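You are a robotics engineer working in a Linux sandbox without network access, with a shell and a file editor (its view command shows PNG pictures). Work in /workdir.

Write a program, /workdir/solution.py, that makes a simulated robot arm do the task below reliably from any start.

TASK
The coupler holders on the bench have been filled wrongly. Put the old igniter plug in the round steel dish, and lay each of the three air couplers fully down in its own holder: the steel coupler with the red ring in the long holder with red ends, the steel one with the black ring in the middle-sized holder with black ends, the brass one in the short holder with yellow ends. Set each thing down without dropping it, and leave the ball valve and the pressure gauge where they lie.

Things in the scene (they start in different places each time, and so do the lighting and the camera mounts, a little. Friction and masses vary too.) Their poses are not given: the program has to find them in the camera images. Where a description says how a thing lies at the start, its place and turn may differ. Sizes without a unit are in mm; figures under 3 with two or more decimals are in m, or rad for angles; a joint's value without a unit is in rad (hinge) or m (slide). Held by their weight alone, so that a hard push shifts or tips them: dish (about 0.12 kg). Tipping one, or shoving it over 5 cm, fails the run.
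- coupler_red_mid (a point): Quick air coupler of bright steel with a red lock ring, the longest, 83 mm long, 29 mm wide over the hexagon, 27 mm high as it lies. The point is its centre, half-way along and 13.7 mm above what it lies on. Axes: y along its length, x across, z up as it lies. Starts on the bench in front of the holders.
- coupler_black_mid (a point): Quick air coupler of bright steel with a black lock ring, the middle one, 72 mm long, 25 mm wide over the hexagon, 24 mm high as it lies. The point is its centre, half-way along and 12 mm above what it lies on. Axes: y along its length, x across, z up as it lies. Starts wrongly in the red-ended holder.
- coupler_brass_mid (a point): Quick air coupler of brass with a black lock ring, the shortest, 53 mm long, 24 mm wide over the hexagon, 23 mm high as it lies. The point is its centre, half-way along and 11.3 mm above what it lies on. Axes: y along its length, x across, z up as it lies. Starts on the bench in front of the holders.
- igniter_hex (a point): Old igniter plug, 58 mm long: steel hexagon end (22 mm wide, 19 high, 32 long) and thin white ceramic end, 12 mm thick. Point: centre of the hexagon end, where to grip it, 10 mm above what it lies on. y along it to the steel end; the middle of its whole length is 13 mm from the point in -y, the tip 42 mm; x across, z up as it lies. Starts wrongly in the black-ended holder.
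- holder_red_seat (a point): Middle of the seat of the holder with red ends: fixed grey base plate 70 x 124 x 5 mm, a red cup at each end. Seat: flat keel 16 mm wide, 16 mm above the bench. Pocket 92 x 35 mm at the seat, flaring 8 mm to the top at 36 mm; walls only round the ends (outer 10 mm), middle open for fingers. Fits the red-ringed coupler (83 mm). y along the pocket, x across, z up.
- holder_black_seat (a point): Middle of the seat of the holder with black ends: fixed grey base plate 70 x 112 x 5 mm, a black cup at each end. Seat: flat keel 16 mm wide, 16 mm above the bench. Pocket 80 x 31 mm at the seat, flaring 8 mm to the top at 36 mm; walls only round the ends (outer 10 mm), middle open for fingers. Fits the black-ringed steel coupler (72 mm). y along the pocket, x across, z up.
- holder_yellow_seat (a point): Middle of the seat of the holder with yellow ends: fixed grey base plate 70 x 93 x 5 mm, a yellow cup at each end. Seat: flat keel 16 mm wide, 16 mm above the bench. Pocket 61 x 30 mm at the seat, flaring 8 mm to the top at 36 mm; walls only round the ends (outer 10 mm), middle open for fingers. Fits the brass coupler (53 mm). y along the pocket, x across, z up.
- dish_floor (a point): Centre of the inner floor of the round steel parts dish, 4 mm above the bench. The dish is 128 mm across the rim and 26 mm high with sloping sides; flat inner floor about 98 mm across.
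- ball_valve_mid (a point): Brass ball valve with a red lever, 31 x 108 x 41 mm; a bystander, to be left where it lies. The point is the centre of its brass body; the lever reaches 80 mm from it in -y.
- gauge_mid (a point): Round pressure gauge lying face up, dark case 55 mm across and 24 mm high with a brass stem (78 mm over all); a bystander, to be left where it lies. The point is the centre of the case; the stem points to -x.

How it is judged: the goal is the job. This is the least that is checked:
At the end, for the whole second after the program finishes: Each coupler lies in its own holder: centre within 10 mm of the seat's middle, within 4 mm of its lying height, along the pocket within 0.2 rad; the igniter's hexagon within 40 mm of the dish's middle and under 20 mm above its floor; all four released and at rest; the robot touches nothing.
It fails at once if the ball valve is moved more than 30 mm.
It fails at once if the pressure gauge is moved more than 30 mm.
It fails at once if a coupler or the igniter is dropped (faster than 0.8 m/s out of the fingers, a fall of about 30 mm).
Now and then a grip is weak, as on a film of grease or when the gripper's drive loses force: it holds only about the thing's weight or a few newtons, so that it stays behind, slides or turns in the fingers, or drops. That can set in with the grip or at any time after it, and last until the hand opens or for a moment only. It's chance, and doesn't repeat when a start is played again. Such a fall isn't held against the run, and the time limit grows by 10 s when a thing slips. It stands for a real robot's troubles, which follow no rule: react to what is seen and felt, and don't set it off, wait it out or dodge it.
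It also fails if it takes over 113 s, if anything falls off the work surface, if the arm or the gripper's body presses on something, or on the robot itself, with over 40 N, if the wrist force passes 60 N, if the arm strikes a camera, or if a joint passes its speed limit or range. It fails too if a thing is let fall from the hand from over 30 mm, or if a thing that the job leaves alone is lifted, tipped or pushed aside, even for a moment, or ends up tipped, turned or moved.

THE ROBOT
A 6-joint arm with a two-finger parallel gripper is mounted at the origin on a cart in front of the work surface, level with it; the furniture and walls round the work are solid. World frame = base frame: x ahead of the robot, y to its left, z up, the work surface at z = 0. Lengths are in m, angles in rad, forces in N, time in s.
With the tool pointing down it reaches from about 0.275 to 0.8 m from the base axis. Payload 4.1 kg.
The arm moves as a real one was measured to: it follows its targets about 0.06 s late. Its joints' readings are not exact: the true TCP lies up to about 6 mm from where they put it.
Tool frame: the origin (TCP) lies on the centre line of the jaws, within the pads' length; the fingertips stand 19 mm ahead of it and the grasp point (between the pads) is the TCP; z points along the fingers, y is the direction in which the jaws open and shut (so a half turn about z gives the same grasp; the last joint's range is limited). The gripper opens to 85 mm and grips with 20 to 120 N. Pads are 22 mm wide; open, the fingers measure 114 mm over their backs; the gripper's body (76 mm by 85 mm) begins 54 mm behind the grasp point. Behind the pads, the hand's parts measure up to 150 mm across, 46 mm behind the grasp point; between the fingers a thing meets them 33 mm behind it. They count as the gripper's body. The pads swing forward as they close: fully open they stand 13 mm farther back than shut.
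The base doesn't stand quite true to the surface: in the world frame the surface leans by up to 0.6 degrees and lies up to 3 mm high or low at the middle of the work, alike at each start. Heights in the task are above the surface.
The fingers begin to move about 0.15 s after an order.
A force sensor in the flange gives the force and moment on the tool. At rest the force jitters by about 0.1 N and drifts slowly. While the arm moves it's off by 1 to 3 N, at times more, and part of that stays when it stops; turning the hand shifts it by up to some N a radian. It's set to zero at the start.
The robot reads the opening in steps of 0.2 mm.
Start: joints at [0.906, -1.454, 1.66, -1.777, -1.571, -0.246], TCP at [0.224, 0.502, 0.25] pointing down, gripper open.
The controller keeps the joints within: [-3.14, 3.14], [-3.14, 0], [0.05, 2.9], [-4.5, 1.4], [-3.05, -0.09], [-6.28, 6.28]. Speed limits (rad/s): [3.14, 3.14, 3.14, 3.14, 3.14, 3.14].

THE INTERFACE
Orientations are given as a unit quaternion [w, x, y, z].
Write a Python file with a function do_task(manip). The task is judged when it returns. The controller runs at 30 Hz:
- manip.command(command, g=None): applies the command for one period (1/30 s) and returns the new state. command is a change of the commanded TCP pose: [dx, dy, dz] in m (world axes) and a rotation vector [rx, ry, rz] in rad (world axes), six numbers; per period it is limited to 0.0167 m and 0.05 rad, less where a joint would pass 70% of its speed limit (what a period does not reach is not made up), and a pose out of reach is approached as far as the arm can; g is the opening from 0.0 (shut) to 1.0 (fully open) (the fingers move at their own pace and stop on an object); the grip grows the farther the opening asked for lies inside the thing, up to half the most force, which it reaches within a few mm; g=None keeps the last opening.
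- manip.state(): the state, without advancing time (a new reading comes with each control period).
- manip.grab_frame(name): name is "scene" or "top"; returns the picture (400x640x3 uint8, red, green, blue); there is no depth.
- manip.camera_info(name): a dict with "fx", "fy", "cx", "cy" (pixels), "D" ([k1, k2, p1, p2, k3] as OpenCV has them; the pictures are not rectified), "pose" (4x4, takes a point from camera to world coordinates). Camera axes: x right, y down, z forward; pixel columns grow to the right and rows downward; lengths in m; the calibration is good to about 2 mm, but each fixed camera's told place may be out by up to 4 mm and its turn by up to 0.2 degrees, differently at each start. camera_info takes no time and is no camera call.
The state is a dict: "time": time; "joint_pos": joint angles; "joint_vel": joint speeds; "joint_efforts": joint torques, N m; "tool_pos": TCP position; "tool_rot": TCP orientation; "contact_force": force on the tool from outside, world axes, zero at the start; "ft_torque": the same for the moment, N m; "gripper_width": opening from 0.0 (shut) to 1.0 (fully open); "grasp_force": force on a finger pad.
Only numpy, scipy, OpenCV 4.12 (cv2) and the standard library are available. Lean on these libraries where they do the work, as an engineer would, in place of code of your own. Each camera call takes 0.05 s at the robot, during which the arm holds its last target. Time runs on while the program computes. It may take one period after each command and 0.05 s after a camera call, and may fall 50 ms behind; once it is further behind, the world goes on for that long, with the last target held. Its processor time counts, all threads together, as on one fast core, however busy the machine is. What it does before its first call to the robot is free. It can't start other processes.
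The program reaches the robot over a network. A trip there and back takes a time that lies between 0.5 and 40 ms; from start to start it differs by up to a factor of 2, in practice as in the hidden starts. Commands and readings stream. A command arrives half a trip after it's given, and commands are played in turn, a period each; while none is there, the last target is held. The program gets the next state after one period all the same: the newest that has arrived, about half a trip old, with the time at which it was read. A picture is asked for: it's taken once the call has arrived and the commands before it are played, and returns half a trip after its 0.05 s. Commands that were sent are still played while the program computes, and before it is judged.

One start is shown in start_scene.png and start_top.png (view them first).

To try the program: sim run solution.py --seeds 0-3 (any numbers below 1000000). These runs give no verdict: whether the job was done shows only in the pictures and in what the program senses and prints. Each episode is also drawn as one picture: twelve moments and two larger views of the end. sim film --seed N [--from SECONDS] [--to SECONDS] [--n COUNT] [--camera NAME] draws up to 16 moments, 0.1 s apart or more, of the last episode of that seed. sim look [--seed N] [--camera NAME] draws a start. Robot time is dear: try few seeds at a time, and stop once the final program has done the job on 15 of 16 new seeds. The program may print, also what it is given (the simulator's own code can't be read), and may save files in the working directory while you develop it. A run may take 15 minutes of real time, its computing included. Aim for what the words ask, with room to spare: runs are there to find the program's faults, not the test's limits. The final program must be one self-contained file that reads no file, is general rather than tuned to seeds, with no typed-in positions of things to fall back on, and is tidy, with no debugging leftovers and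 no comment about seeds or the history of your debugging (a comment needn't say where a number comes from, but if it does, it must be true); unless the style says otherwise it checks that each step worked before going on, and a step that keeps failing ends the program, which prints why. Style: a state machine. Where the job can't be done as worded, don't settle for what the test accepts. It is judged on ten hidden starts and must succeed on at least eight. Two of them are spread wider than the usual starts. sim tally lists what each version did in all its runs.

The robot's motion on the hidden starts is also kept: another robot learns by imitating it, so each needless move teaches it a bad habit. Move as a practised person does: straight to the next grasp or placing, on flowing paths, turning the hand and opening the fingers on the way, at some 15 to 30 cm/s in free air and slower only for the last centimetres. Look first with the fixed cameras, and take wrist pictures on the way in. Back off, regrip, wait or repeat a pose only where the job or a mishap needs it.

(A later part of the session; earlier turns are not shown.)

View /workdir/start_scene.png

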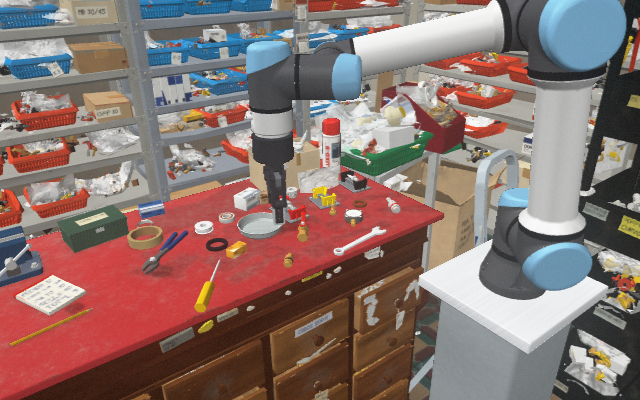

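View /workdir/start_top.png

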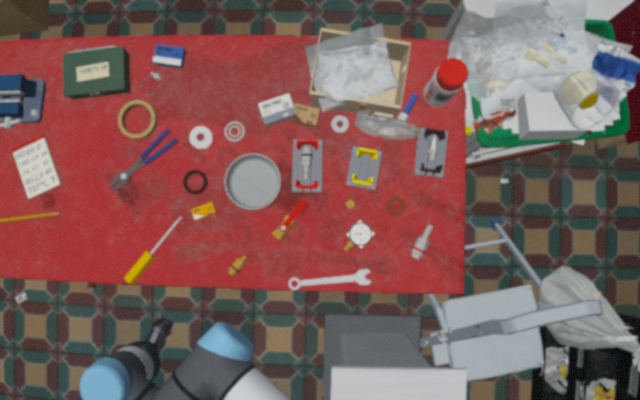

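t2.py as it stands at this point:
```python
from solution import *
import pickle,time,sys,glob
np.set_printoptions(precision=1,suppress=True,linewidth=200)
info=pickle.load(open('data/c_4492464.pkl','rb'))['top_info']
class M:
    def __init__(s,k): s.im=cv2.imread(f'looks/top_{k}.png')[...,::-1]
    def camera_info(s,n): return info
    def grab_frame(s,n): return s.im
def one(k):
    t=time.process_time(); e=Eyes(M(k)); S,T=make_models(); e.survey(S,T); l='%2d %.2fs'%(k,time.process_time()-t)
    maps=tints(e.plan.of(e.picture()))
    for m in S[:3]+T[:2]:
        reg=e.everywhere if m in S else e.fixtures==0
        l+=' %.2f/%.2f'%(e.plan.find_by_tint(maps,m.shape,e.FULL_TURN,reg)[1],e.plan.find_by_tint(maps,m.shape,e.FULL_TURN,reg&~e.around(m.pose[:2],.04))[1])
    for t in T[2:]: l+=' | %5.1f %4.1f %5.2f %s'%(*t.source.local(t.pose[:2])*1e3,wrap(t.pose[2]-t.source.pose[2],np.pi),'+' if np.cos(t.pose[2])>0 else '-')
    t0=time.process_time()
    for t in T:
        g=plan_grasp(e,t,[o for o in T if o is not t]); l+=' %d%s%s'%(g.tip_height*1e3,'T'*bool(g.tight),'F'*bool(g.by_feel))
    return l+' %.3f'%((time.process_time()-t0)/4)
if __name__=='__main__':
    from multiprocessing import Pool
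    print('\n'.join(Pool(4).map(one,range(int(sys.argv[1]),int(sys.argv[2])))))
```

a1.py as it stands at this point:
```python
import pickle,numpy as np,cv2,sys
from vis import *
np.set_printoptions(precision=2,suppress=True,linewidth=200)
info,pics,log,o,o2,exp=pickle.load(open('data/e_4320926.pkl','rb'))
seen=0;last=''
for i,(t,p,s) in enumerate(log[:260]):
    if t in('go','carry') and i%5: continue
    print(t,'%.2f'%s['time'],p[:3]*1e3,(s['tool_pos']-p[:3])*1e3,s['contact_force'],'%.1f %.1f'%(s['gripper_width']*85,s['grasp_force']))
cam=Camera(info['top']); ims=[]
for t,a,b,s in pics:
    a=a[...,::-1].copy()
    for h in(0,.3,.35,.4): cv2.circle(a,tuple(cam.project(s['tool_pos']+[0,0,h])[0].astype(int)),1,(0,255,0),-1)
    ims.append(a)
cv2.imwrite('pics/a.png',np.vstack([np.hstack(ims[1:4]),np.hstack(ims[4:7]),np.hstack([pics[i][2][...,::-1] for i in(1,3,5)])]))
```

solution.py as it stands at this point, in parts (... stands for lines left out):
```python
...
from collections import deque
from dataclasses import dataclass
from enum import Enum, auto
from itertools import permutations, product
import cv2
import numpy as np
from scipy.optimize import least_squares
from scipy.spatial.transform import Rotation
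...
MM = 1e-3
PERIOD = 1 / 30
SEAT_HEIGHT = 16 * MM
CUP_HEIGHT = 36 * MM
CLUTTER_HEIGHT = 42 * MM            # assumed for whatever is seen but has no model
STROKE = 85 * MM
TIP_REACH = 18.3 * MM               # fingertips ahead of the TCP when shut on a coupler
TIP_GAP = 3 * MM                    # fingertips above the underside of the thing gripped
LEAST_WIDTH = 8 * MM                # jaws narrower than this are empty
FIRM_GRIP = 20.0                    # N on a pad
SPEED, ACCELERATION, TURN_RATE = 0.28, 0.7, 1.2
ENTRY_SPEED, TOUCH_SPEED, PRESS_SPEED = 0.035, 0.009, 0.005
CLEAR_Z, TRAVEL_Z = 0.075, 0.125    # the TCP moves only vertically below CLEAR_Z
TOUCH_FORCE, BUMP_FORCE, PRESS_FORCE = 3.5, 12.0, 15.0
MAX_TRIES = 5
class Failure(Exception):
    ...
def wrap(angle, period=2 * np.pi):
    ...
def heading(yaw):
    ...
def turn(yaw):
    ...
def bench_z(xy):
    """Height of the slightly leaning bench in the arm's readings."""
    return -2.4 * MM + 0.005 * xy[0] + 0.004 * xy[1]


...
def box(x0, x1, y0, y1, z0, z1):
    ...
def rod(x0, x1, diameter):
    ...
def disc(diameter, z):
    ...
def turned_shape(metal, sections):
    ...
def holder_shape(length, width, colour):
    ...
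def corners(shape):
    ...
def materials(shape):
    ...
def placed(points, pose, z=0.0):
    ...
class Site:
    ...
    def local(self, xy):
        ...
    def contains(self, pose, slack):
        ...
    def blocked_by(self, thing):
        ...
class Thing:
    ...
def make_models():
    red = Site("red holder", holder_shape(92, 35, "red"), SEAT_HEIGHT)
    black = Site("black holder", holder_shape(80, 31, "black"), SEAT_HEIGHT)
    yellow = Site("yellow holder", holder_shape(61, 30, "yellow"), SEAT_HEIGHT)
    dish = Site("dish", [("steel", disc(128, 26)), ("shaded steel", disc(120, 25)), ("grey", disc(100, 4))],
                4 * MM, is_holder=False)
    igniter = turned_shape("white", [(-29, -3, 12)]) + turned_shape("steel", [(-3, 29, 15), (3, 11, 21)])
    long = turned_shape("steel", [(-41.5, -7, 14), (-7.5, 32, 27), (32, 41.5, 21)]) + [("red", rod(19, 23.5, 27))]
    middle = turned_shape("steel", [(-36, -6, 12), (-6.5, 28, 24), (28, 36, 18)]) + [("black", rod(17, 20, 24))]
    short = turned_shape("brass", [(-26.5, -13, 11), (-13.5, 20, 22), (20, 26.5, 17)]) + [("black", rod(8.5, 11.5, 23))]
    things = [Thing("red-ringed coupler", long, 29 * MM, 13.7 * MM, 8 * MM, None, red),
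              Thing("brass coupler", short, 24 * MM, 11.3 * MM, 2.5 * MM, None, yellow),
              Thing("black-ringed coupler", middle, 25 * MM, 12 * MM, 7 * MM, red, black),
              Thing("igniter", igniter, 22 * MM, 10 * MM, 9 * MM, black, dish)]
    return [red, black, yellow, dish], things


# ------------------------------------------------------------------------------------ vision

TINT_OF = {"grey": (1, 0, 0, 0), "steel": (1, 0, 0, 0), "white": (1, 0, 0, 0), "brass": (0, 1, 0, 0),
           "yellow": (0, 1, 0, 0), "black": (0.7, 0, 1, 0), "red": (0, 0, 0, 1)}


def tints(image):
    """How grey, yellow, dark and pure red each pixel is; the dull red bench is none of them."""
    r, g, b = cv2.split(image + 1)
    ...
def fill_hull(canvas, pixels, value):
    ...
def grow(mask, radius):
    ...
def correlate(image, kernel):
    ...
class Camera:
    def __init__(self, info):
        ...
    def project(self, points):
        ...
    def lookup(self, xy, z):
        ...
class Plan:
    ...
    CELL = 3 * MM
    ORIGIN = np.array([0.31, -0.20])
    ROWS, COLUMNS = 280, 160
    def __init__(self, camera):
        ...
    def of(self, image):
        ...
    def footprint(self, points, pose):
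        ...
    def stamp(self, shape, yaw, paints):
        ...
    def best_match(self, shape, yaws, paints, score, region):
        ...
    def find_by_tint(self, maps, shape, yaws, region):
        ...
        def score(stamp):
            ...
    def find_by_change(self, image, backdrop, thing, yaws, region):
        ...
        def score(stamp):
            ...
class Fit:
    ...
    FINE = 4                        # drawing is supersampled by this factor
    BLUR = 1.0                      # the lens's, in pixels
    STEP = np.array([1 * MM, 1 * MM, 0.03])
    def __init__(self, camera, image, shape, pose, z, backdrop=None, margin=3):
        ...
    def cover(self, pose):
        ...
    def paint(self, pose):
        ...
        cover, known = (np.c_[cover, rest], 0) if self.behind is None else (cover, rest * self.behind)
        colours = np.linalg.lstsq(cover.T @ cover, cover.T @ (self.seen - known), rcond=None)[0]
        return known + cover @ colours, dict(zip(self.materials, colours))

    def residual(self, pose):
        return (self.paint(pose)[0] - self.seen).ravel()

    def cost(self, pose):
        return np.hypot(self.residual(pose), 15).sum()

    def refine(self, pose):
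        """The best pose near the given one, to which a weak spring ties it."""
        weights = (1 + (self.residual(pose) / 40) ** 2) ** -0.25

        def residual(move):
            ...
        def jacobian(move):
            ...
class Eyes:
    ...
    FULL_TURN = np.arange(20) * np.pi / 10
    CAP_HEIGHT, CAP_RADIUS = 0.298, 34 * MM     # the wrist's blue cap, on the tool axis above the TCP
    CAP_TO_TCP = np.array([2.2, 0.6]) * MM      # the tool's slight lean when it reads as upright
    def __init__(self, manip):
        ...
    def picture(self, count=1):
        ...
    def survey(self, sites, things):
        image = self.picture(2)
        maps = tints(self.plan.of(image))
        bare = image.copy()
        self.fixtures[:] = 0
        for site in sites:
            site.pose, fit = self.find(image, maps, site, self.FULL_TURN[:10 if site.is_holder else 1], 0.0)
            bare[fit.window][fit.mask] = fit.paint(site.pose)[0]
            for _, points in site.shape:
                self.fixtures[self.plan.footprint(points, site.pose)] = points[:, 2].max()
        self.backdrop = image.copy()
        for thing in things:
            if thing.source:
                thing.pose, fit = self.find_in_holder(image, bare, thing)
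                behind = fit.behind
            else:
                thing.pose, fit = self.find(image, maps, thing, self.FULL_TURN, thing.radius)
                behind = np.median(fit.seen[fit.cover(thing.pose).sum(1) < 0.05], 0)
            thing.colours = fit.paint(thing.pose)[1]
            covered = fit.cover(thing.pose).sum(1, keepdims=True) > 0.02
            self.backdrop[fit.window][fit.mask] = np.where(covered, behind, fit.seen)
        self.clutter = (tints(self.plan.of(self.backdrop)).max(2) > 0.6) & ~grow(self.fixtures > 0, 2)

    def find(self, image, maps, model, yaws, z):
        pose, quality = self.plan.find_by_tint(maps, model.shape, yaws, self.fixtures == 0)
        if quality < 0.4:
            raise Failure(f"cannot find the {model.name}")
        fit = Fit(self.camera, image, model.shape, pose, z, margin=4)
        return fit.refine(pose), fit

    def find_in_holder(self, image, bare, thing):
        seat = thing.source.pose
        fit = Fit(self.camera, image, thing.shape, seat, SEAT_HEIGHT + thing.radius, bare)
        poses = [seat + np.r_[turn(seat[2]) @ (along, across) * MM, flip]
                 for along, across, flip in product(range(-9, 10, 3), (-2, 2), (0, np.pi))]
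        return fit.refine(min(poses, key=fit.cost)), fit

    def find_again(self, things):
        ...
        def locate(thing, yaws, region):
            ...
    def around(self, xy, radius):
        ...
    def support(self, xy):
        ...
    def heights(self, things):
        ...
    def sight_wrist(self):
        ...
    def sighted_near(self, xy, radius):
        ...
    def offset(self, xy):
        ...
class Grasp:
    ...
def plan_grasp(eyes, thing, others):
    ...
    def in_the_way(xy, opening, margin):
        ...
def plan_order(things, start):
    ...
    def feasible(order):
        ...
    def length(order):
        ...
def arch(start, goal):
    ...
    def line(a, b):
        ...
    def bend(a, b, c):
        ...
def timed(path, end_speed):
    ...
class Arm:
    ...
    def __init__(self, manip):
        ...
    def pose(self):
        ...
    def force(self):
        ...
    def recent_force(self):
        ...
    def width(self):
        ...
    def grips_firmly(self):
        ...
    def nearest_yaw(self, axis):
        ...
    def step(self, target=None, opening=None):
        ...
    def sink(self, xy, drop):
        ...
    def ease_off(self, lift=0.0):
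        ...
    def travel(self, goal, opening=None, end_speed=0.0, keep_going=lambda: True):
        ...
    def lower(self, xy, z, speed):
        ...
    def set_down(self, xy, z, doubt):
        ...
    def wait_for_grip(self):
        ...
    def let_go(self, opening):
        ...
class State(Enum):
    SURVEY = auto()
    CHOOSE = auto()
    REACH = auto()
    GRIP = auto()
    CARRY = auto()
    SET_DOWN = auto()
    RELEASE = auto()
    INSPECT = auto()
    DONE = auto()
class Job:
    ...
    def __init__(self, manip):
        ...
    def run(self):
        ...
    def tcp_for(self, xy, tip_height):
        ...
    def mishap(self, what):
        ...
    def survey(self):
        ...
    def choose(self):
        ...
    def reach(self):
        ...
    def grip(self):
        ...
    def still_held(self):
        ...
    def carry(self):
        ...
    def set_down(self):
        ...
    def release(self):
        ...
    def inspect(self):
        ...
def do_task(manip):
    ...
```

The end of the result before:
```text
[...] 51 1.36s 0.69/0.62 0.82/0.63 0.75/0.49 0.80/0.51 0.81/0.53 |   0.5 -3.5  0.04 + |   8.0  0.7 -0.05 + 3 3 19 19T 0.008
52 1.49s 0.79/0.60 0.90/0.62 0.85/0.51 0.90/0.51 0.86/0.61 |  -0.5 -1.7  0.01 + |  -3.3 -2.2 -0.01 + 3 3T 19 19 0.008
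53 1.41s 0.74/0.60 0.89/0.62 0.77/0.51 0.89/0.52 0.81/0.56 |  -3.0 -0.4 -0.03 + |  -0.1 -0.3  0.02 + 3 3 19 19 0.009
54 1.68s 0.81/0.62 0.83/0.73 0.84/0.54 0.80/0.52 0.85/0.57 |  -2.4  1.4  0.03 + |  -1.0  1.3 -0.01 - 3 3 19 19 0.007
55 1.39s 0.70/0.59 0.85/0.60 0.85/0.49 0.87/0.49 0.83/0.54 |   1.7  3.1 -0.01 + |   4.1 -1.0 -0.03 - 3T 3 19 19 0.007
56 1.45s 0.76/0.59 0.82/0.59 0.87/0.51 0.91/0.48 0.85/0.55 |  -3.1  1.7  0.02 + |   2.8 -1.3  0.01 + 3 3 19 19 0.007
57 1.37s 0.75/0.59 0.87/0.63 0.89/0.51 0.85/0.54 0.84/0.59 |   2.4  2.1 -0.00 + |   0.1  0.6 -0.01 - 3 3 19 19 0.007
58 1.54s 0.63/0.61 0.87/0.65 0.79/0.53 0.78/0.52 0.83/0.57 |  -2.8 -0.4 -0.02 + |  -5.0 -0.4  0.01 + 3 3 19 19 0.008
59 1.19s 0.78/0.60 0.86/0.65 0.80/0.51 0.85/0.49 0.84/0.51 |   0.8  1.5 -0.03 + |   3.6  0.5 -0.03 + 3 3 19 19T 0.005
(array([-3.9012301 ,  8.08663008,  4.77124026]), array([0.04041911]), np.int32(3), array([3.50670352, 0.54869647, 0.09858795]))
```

```bash
cd /workdir; python3 - <<'E'
s=open('solution.py').read()
s=s.replace("-2.4 * MM + 0.005 * xy[0] + 0.004 * xy[1]","-3.9 * MM + 0.0081 * xy[0] + 0.0048 * xy[1]")
s=s.replace("in the arm's readings.\"\"\"\n    return -3.9","in the arm's readings, as measured by touch.\"\"\"\n    return -3.9")
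s=s.replace("return [red, black, yellow, dish], things","return [dish, yellow, black, red], things")
s=s.replace('"red": (0, 0, 0, 1)}','"red": (0, 0, 0, 0.5)}')
s=s.replace('''        return fit.refine(min(poses, key=fit.cost)), fit''','''        expected = {"black": 0.15 * steel["steel"], "white": 1.15 * steel["steel"], "shaded white": steel["steel"], **steel}
        return fit.refine(min(poses, key=lambda pose: fit.mismatch(pose, expected))), fit''')
s=s.replace("def find_in_holder(self, image, bare, thing):","def find_in_holder(self, image, bare, thing, steel):\n        \"\"\"Try both directions along the pocket; steel holds the colours of a steel thing in this light.\"\"\"")
s=s.replace("self.find_in_holder(image, bare, thing)","self.find_in_holder(image, bare, thing, known)")
s=s.replace('''        self.backdrop = image.copy()
''','''        self.backdrop = image.copy()
        known = {}
''')
s=s.replace('''            thing.colours = fit.paint(thing.pose)[1]
''','''            thing.colours = fit.paint(thing.pose)[1]
            known = thing.colours | known
''')
s=s.replace('''    def cost(self, pose):
        return np.hypot(self.residual(pose), 15).sum()
''','''    def mismatch(self, pose, colours):
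        cover = self.cover(pose)
        painted = cover @ [colours[m] for m in self.materials] + (1 - cover.sum(1, keepdims=True)) * self.behind
        return ((painted - self.seen) ** 2).sum()
''')
open('solution.py','w').write(s)
E
export OMP_NUM_THREADS=1 OPENBLAS_NUM_THREADS=1; python3 t2.py 0 60
cat > t3.py <<'E'
from t2 import *
ims=[]
for k in range(2,14):
    e=Eyes(M(k)); S,T=make_models(); e.survey(S,T); im=e.picture(); mod=e.backdrop.copy()
    for s in S: f=Fit(e.camera,im,s.shape,s.pose,0,margin=4); mod[f.window][f.mask]=f.paint(s.pose)[0]
    for t in T: f=Fit(e.camera,im,t.shape,t.pose,t.radius+.016*bool(t.source),mod); mod[f.window][f.mask]=f.paint(t.pose)[0]
    print(k,[{m:int(c[1]) for m,c in t.colours.items()} for t in (T[0],T[2],T[3])])
    ims.append(np.hstack([cv2.resize(cv2.getRectSubPix(a,(44,70),tuple(e.camera.project(np.r_[s.pose[:2],0][None])[0])),None,fx=3,fy=3,interpolation=cv2.INTER_CUBIC) for s in S[2:] for a in(im,mod,e.backdrop)]))
cv2.imwrite('pics/a.png',np.vstack([np.hstack(ims[i:i+2]) for i in range(0,12,2)]).clip(0,255).astype(np.uint8)[...,::-1])
E
python3 t3.py
```

View /workdir/pics/a.png

```text
 0 1.37s 0.96/0.80 0.89/0.50 0.87/0.65 0.93/0.54 0.85/0.59 |  -1.5 -2.3 -0.02 + |   0.6 -0.6  0.00 - 3T 3 19 19 0.007
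 1 1.46s 0.97/0.67 0.84/0.50 0.92/0.61 0.89/0.52 0.83/0.60 |   1.8 -0.9 -0.02 + |  -0.4 -1.1  0.01 - 3 3T 19 19 0.008
 2 1.43s 0.96/0.74 0.78/0.51 0.86/0.62 0.91/0.50 0.84/0.56 |  -2.6 -3.3  0.01 + |   2.4 -2.7  0.02 - 3 3 19 19 0.007
 3 1.43s 0.96/0.79 0.88/0.52 0.83/0.70 0.91/0.52 0.85/0.55 |   2.0  3.2  0.04 + |  -1.2  0.1  0.02 - 3 3 19 19 0.007
 4 1.48s 0.95/0.79 0.88/0.50 0.82/0.62 0.90/0.53 0.86/0.55 |   0.6 -0.5  0.03 + |  -2.2 -0.6  0.00 - 3 3 19 19 0.008
 5 1.37s 0.99/0.78 0.75/0.51 0.84/0.61 0.91/0.51 0.86/0.53 |   3.3  2.0 -0.00 + |  -2.0 -0.7  0.00 - 3 3 19 19 0.008
 6 1.47s 0.95/0.81 0.78/0.53 0.80/0.69 0.85/0.55 0.83/0.56 |   0.2  3.8 -0.02 + |  -0.1 -0.1 -0.00 - 3 3 19 19 0.007
 7 1.46s 0.95/0.71 0.75/0.49 0.79/0.62 0.86/0.50 0.83/0.56 |  -4.6  2.4 -0.02 + |   2.8 -0.3 -0.02 - 3 3 19 19 0.007
 8 1.55s 0.96/0.78 0.83/0.51 0.87/0.61 0.87/0.50 0.79/0.57 |  -1.2  2.0 -0.00 + |   1.9 -0.1 -0.00 - 3 3 19 19 0.008
 9 1.55s 0.98/0.79 0.84/0.51 0.82/0.65 0.82/0.53 0.83/0.54 |  -3.0  2.3  0.01 + |  -0.6  1.3 -0.01 - 3T 3T 19 19 0.008
10 1.47s 0.99/0.80 0.80/0.52 0.83/0.63 0.85/0.52 0.84/0.57 |   4.3  0.2  0.03 + |  -3.2 -0.6 -0.01 - 3 3 19 19 0.007
11 1.50s 0.96/0.79 0.88/0.50 0.85/0.64 0.84/0.44 0.86/0.57 |   0.6 -6.2  0.01 + |  -7.4 -0.5  0.01 - 3 3 19 19 0.008
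12 1.31s 0.98/0.78 0.88/0.51 0.85/0.65 0.92/0.54 0.84/0.56 |  -2.4 -1.7  0.04 + |   3.6  0.2  0.02 - 3 3 19 19 0.008
13 1.46s 0.97/0.78 0.73/0.51 0.89/0.66 0.86/0.52 0.83/0.53 |   0.6  2.7  0.04 + |   0.3 -0.9  0.03 - 3 3 19 19 0.008
14 1.40s 0.97/0.80 0.78/0.50 0.85/0.61 0.91/0.54 0.85/0.58 |   3.1  2.6  0.05 + |   1.0  0.0 -0.02 - 3 3 19 19 0.007
15 1.30s 0.96/0.81 0.78/0.52 0.84/0.73 0.86/0.54 0.87/0.53 |   3.7 -3.4  0.01 + |   0.1  2.0 -0.07 - 3 3 19 19 0.009
16 1.40s 0.95/0.78 0.77/0.51 0.76/0.65 0.82/0.53 0.84/0.53 |   1.5  2.2 -0.00 + |  -0.8  0.5  0.01 - 3T 3 19 19 0.009
17 1.38s 0.96/0.73 0.82/0.51 0.90/0.65 0.92/0.52 0.83/0.57 |   2.4  0.9  0.01 + |  -0.3  0.4  0.01 - 3T 3 19 19 0.008
18 1.44s 0.97/0.79 0.81/0.52 0.88/0.63 0.90/0.52 0.84/0.58 |   0.8 -2.3  0.02 + |  -0.4  1.4 -0.02 - 3 3 19 19 0.008
19 1.50s 0.99/0.80 0.84/0.53 0.90/0.64 0.79/0.52 0.86/0.54 |   4.4 -1.6  0.01 + |  -0.8  1.0 -0.00 - 3 3 19 19 0.008
20 1.50s 0.96/0.80 0.76/0.51 0.90/0.62 0.84/0.52 0.83/0.59 |   3.7 -1.3 -0.01 + |   5.2 -2.3  0.03 - 3 3 19 19 0.007
21 1.42s 0.96/0.80 0.78/0.53 0.86/0.70 0.83/0.50 0.86/0.55 |  -1.2 -3.3  0.05 + |  -0.6  0.0  0.01 - 3T 3 19 19 0.007
22 1.39s 0.99/0.79 0.87/0.52 0.82/0.68 0.91/0.53 0.84/0.55 |  -4.2  1.4 -0.01 + |  -1.9 -1.2 -0.03 - 3 3 19 19 0.008
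23 1.45s 0.96/0.78 0.68/0.52 0.83/0.65 0.79/0.55 0.85/0.60 |   2.7 -5.4  0.04 + |  -1.2 -2.9 -0.06 - 3 3T 19 19 0.008
24 1.33s 0.97/0.70 0.76/0.51 0.85/0.69 0.95/0.53 0.80/0.54 |  -2.6  0.7  0.03 + |  -5.4 -1.7 -0.04 - 3 3 19 19 0.008
25 1.49s 0.99/0.80 0.76/0.52 0.86/0.66 0.93/0.55 0.80/0.54 |   0.7  1.2 -0.01 + |  -0.6  0.2  0.01 - 3 3 19 19 0.008
26 1.51s 0.99/0.81 0.76/0.52 0.82/0.68 0.82/0.53 0.85/0.59 |  -4.0  2.1  0.02 + |   2.7 -0.4 -0.02 - 3 3 19 19 0.007
27 1.46s 0.95/0.76 0.83/0.51 0.83/0.60 0.87/0.53 0.79/0.56 |  -0.4  2.7  0.04 + |   0.3  2.4 -0.00 - 3 3 19 19 0.007
28 1.43s 0.97/0.78 0.70/0.50 0.81/0.66 0.90/0.50 0.84/0.56 |  -5.2 -2.6  0.02 + |  -1.4 -1.3 -0.03 - 3T 3 19 19 0.007
29 1.32s 0.98/0.79 0.76/0.51 0.89/0.60 0.89/0.59 0.80/0.61 |  -4.7  0.9 -0.01 + |   0.4 -1.4  0.02 - 3 3 19 19 0.008
30 1.47s 0.99/0.77 0.76/0.52 0.85/0.68 0.80/0.54 0.82/0.55 |  -4.0  1.0  0.01 + |   3.7  2.9 -0.02 - 3 3 19 19T 0.007
31 1.37s 0.98/0.75 0.80/0.51 0.81/0.71 0.92/0.53 0.79/0.53 |  -3.1  0.6  0.01 + |  -1.0  0.0 -0.03 - 3 3 19 19 0.007
32 1.52s 0.96/0.78 0.86/0.51 0.89/0.63 0.76/0.51 0.86/0.57 |   2.3  0.4  0.03 + |   0.1 -0.7 -0.00 - 3T 3 19 19 0.007
33 1.41s 0.98/0.79 0.82/0.51 0.91/0.61 0.83/0.53 0.85/0.55 |   0.4  1.8 -0.02 + |   0.0 -0.3  0.01 - 3 3 19 19 0.007
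34 1.58s 0.97/0.79 0.77/0.52 0.85/0.70 0.93/0.51 0.86/0.49 |  -4.4  1.3  0.01 + |  -1.3  0.4  0.01 - 3 3 19 19 0.008
35 1.53s 0.97/0.81 0.75/0.53 0.84/0.70 0.89/0.55 0.82/0.51 |   4.3  3.2 -0.03 + |  -0.1 -0.2 -0.01 - 3 3 19 19 0.008
36 1.32s 0.94/0.80 0.86/0.52 0.82/0.68 0.85/0.51 0.81/0.54 |  -3.0  2.0  0.00 + |  -0.3 -0.6  0.00 - 3T 3 19 19 0.008
37 1.47s 0.99/0.78 0.86/0.51 0.86/0.65 0.92/0.54 0.86/0.57 |   1.7  0.5 -0.01 + |   3.3  0.6 -0.04 - 3 3 19 19 0.008
38 1.45s 0.92/0.80 0.85/0.51 0.90/0.69 0.86/0.54 0.85/0.55 |  -3.1  1.5 -0.00 + |   2.4  1.3  0.01 - 3 3 19 19 0.007
39 1.42s 0.97/0.74 0.87/0.51 0.83/0.65 0.91/0.52 0.87/0.53 |   3.9  3.5  0.00 + |   0.0  0.2 -0.00 - 3 3 19 19 0.008
40 1.38s 0.97/0.80 0.80/0.52 0.78/0.71 0.83/0.55 0.87/0.56 |  -3.0 -3.9  0.02 + |  -0.2  0.8  0.00 - 3 3 19 19 0.008
41 1.55s 0.98/0.81 0.76/0.55 0.81/0.70 0.90/0.57 0.85/0.55 |   3.4  3.4  0.01 + |  -0.3 -0.6 -0.00 - 3 3 19 19 0.008
42 1.43s 0.98/0.81 0.78/0.52 0.85/0.72 0.87/0.46 0.89/0.56 |  -2.6  2.8  0.03 + |  -1.6  0.9 -0.03 - 3 3T 19 19 0.007
43 1.43s 0.98/0.75 0.82/0.51 0.80/0.61 0.94/0.50 0.82/0.59 |  -1.4  3.6  0.05 + |  -3.2 -0.5 -0.06 - 3 3 19 19T 0.007
44 1.46s 0.95/0.79 0.87/0.51 0.88/0.64 0.85/0.51 0.81/0.59 |   2.8  1.6  0.03 + |  -1.3  0.1 -0.02 - 3 3 19 19 0.007
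45 1.57s 0.95/0.79 0.76/0.51 0.90/0.59 0.83/0.50 0.84/0.60 |   4.4  2.8 -0.01 + |   2.6  2.0 -0.02 - 3 3 19 19 0.008
46 1.47s 0.97/0.71 0.80/0.50 0.83/0.67 0.94/0.54 0.80/0.59 |   2.0  1.9  0.04 + |   0.9 -1.9 -0.01 - 3 3 19 19 0.008
47 1.53s 0.91/0.75 0.73/0.50 0.83/0.65 0.93/0.52 0.85/0.56 |  -3.8 -4.3 -0.01 + |   1.6  0.2 -0.03 - 3 3 19 19 0.008
48 1.51s 0.99/0.79 0.82/0.49 0.88/0.61 0.82/0.54 0.83/0.56 |   1.0  3.1  0.04 + |  -2.1 -1.3 -0.01 - 3T 3 19 19 0.010
49 1.50s 0.98/0.81 0.88/0.52 0.82/0.71 0.84/0.57 0.83/0.52 |   4.6  3.2  0.01 + |  -0.1 -2.3 -0.02 - 3 3T 19 19 0.007
50 1.34s 0.98/0.80 0.76/0.51 0.91/0.64 0.90/0.55 0.79/0.58 |  -1.1  2.4  0.00 + |   6.2  1.5 -0.04 - 3 3 19 19 0.009
51 1.52s 0.97/0.74 0.75/0.49 0.82/0.63 0.83/0.53 0.81/0.53 |   0.5 -3.5  0.04 + |   5.3  0.4 -0.02 - 3 3 19 19 0.007
52 1.72s 0.98/0.80 0.85/0.51 0.90/0.62 0.94/0.54 0.86/0.61 |  -0.5 -1.7  0.01 + |  -2.9 -2.3 -0.01 - 3 3T 19 19 0.007
53 1.53s 0.98/0.79 0.77/0.51 0.89/0.62 0.93/0.54 0.81/0.56 |  -3.0 -0.4 -0.03 + |  -1.5 -0.1  0.01 - 3 3 19 19 0.009
54 1.35s 0.94/0.81 0.84/0.54 0.83/0.73 0.83/0.54 0.85/0.57 |  -2.4  1.4  0.03 + |  -1.0  1.3 -0.01 - 3 3 19 19 0.006
55 1.23s 0.98/0.74 0.85/0.49 0.85/0.60 0.91/0.51 0.83/0.54 |   1.7  3.2 -0.01 + |   5.3 -1.2 -0.02 - 3T 3 19 19 0.008
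56 1.58s 0.99/0.80 0.87/0.51 0.82/0.59 0.94/0.49 0.85/0.55 |  -3.1  1.7  0.02 + |   0.6 -1.2  0.01 - 3 3 19 19 0.008
57 1.43s 0.98/0.80 0.89/0.51 0.87/0.63 0.89/0.56 0.84/0.59 |   2.4  2.1 -0.00 + |   0.1  0.6 -0.01 - 3 3 19 19 0.008
58 1.38s 0.99/0.81 0.79/0.53 0.87/0.65 0.81/0.53 0.83/0.57 |  -0.8 -3.0 -0.10 - |  -3.4 -0.3  0.01 - 3 3 19 19 0.008
59 1.60s 0.97/0.80 0.80/0.51 0.86/0.65 0.89/0.51 0.84/0.51 |   0.8  1.5 -0.03 + |  -1.7  0.3 -0.02 - 3 3 19 19 0.007
2 [{'shaded steel': 128, 'steel': 184, 'red': 85}, {'shaded steel': 116, 'steel': 186, 'black': 84}, {'shaded white': 122, 'white': 215, 'shaded steel': 114, 'steel': 179}]
3 [{'shaded steel': 126, 'steel': 180, 'red': 96}, {'shaded steel': 136, 'steel': 179, 'black': 93}, {'shaded white': 125, 'white': 212, 'shaded steel': 129, 'steel': 179}]
4 [{'shaded steel': 147, 'steel': 175, 'red': 76}, {'shaded steel': 124, 'steel': 170, 'black': 95}, {'shaded white': 127, 'white': 205, 'shaded steel': 126, 'steel': 169}]
5 [{'shaded steel': 139, 'steel': 173, 'red': 86}, {'shaded steel': 138, 'steel': 171, 'black': 45}, {'shaded white': 140, 'white': 205, 'shaded steel': 151, 'steel': 168}]
6 [{'shaded steel': 130, 'steel': 167, 'red': 67}, {'shaded steel': 126, 'steel': 163, 'black': 84}, {'shaded white': 124, 'white': 199, 'shaded steel': 134, 'steel': 161}]
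7 [{'shaded steel': 160, 'steel': 178, 'red': 63}, {'shaded steel': 141, 'steel': 174, 'black': 88}, {'shaded white': 121, 'white': 211, 'shaded steel': 129, 'steel': 172}]
8 [{'shaded steel': 128, 'steel': 175, 'red': 114}, {'shaded steel': 142, 'steel': 174, 'black': 86}, {'shaded white': 145, 'white': 206, 'shaded steel': 132, 'steel': 173}]
9 [{'shaded steel': 143, 'steel': 174, 'red': 83}, {'shaded steel': 142, 'steel': 170, 'black': 68}, {'shaded white': 142, 'white': 205, 'shaded steel': 143, 'steel': 169}]
10 [{'shaded steel': 132, 'steel': 183, 'red': 76}, {'shaded steel': 132, 'steel': 182, 'black': 106}, {'shaded white': 119, 'white': 215, 'shaded steel': 130, 'steel': 175}]
11 [{'shaded steel': 126, 'steel': 176, 'red': 82}, {'shaded steel': 98, 'steel': 178, 'black': 60}, {'shaded white': 67, 'white': 209, 'shaded steel': 100, 'steel': 181}]
12 [{'shaded steel': 132, 'steel': 173, 'red': 64}, {'shaded steel': 131, 'steel': 168, 'black': 77}, {'shaded white': 116, 'white': 206, 'shaded steel': 121, 'steel': 164}]
13 [{'shaded steel': 142, 'steel': 178, 'red': 85}, {'shaded steel': 122, 'steel': 176, 'black': 107}, {'shaded white': 123, 'white': 211, 'shaded steel': 125, 'steel': 173}]
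```

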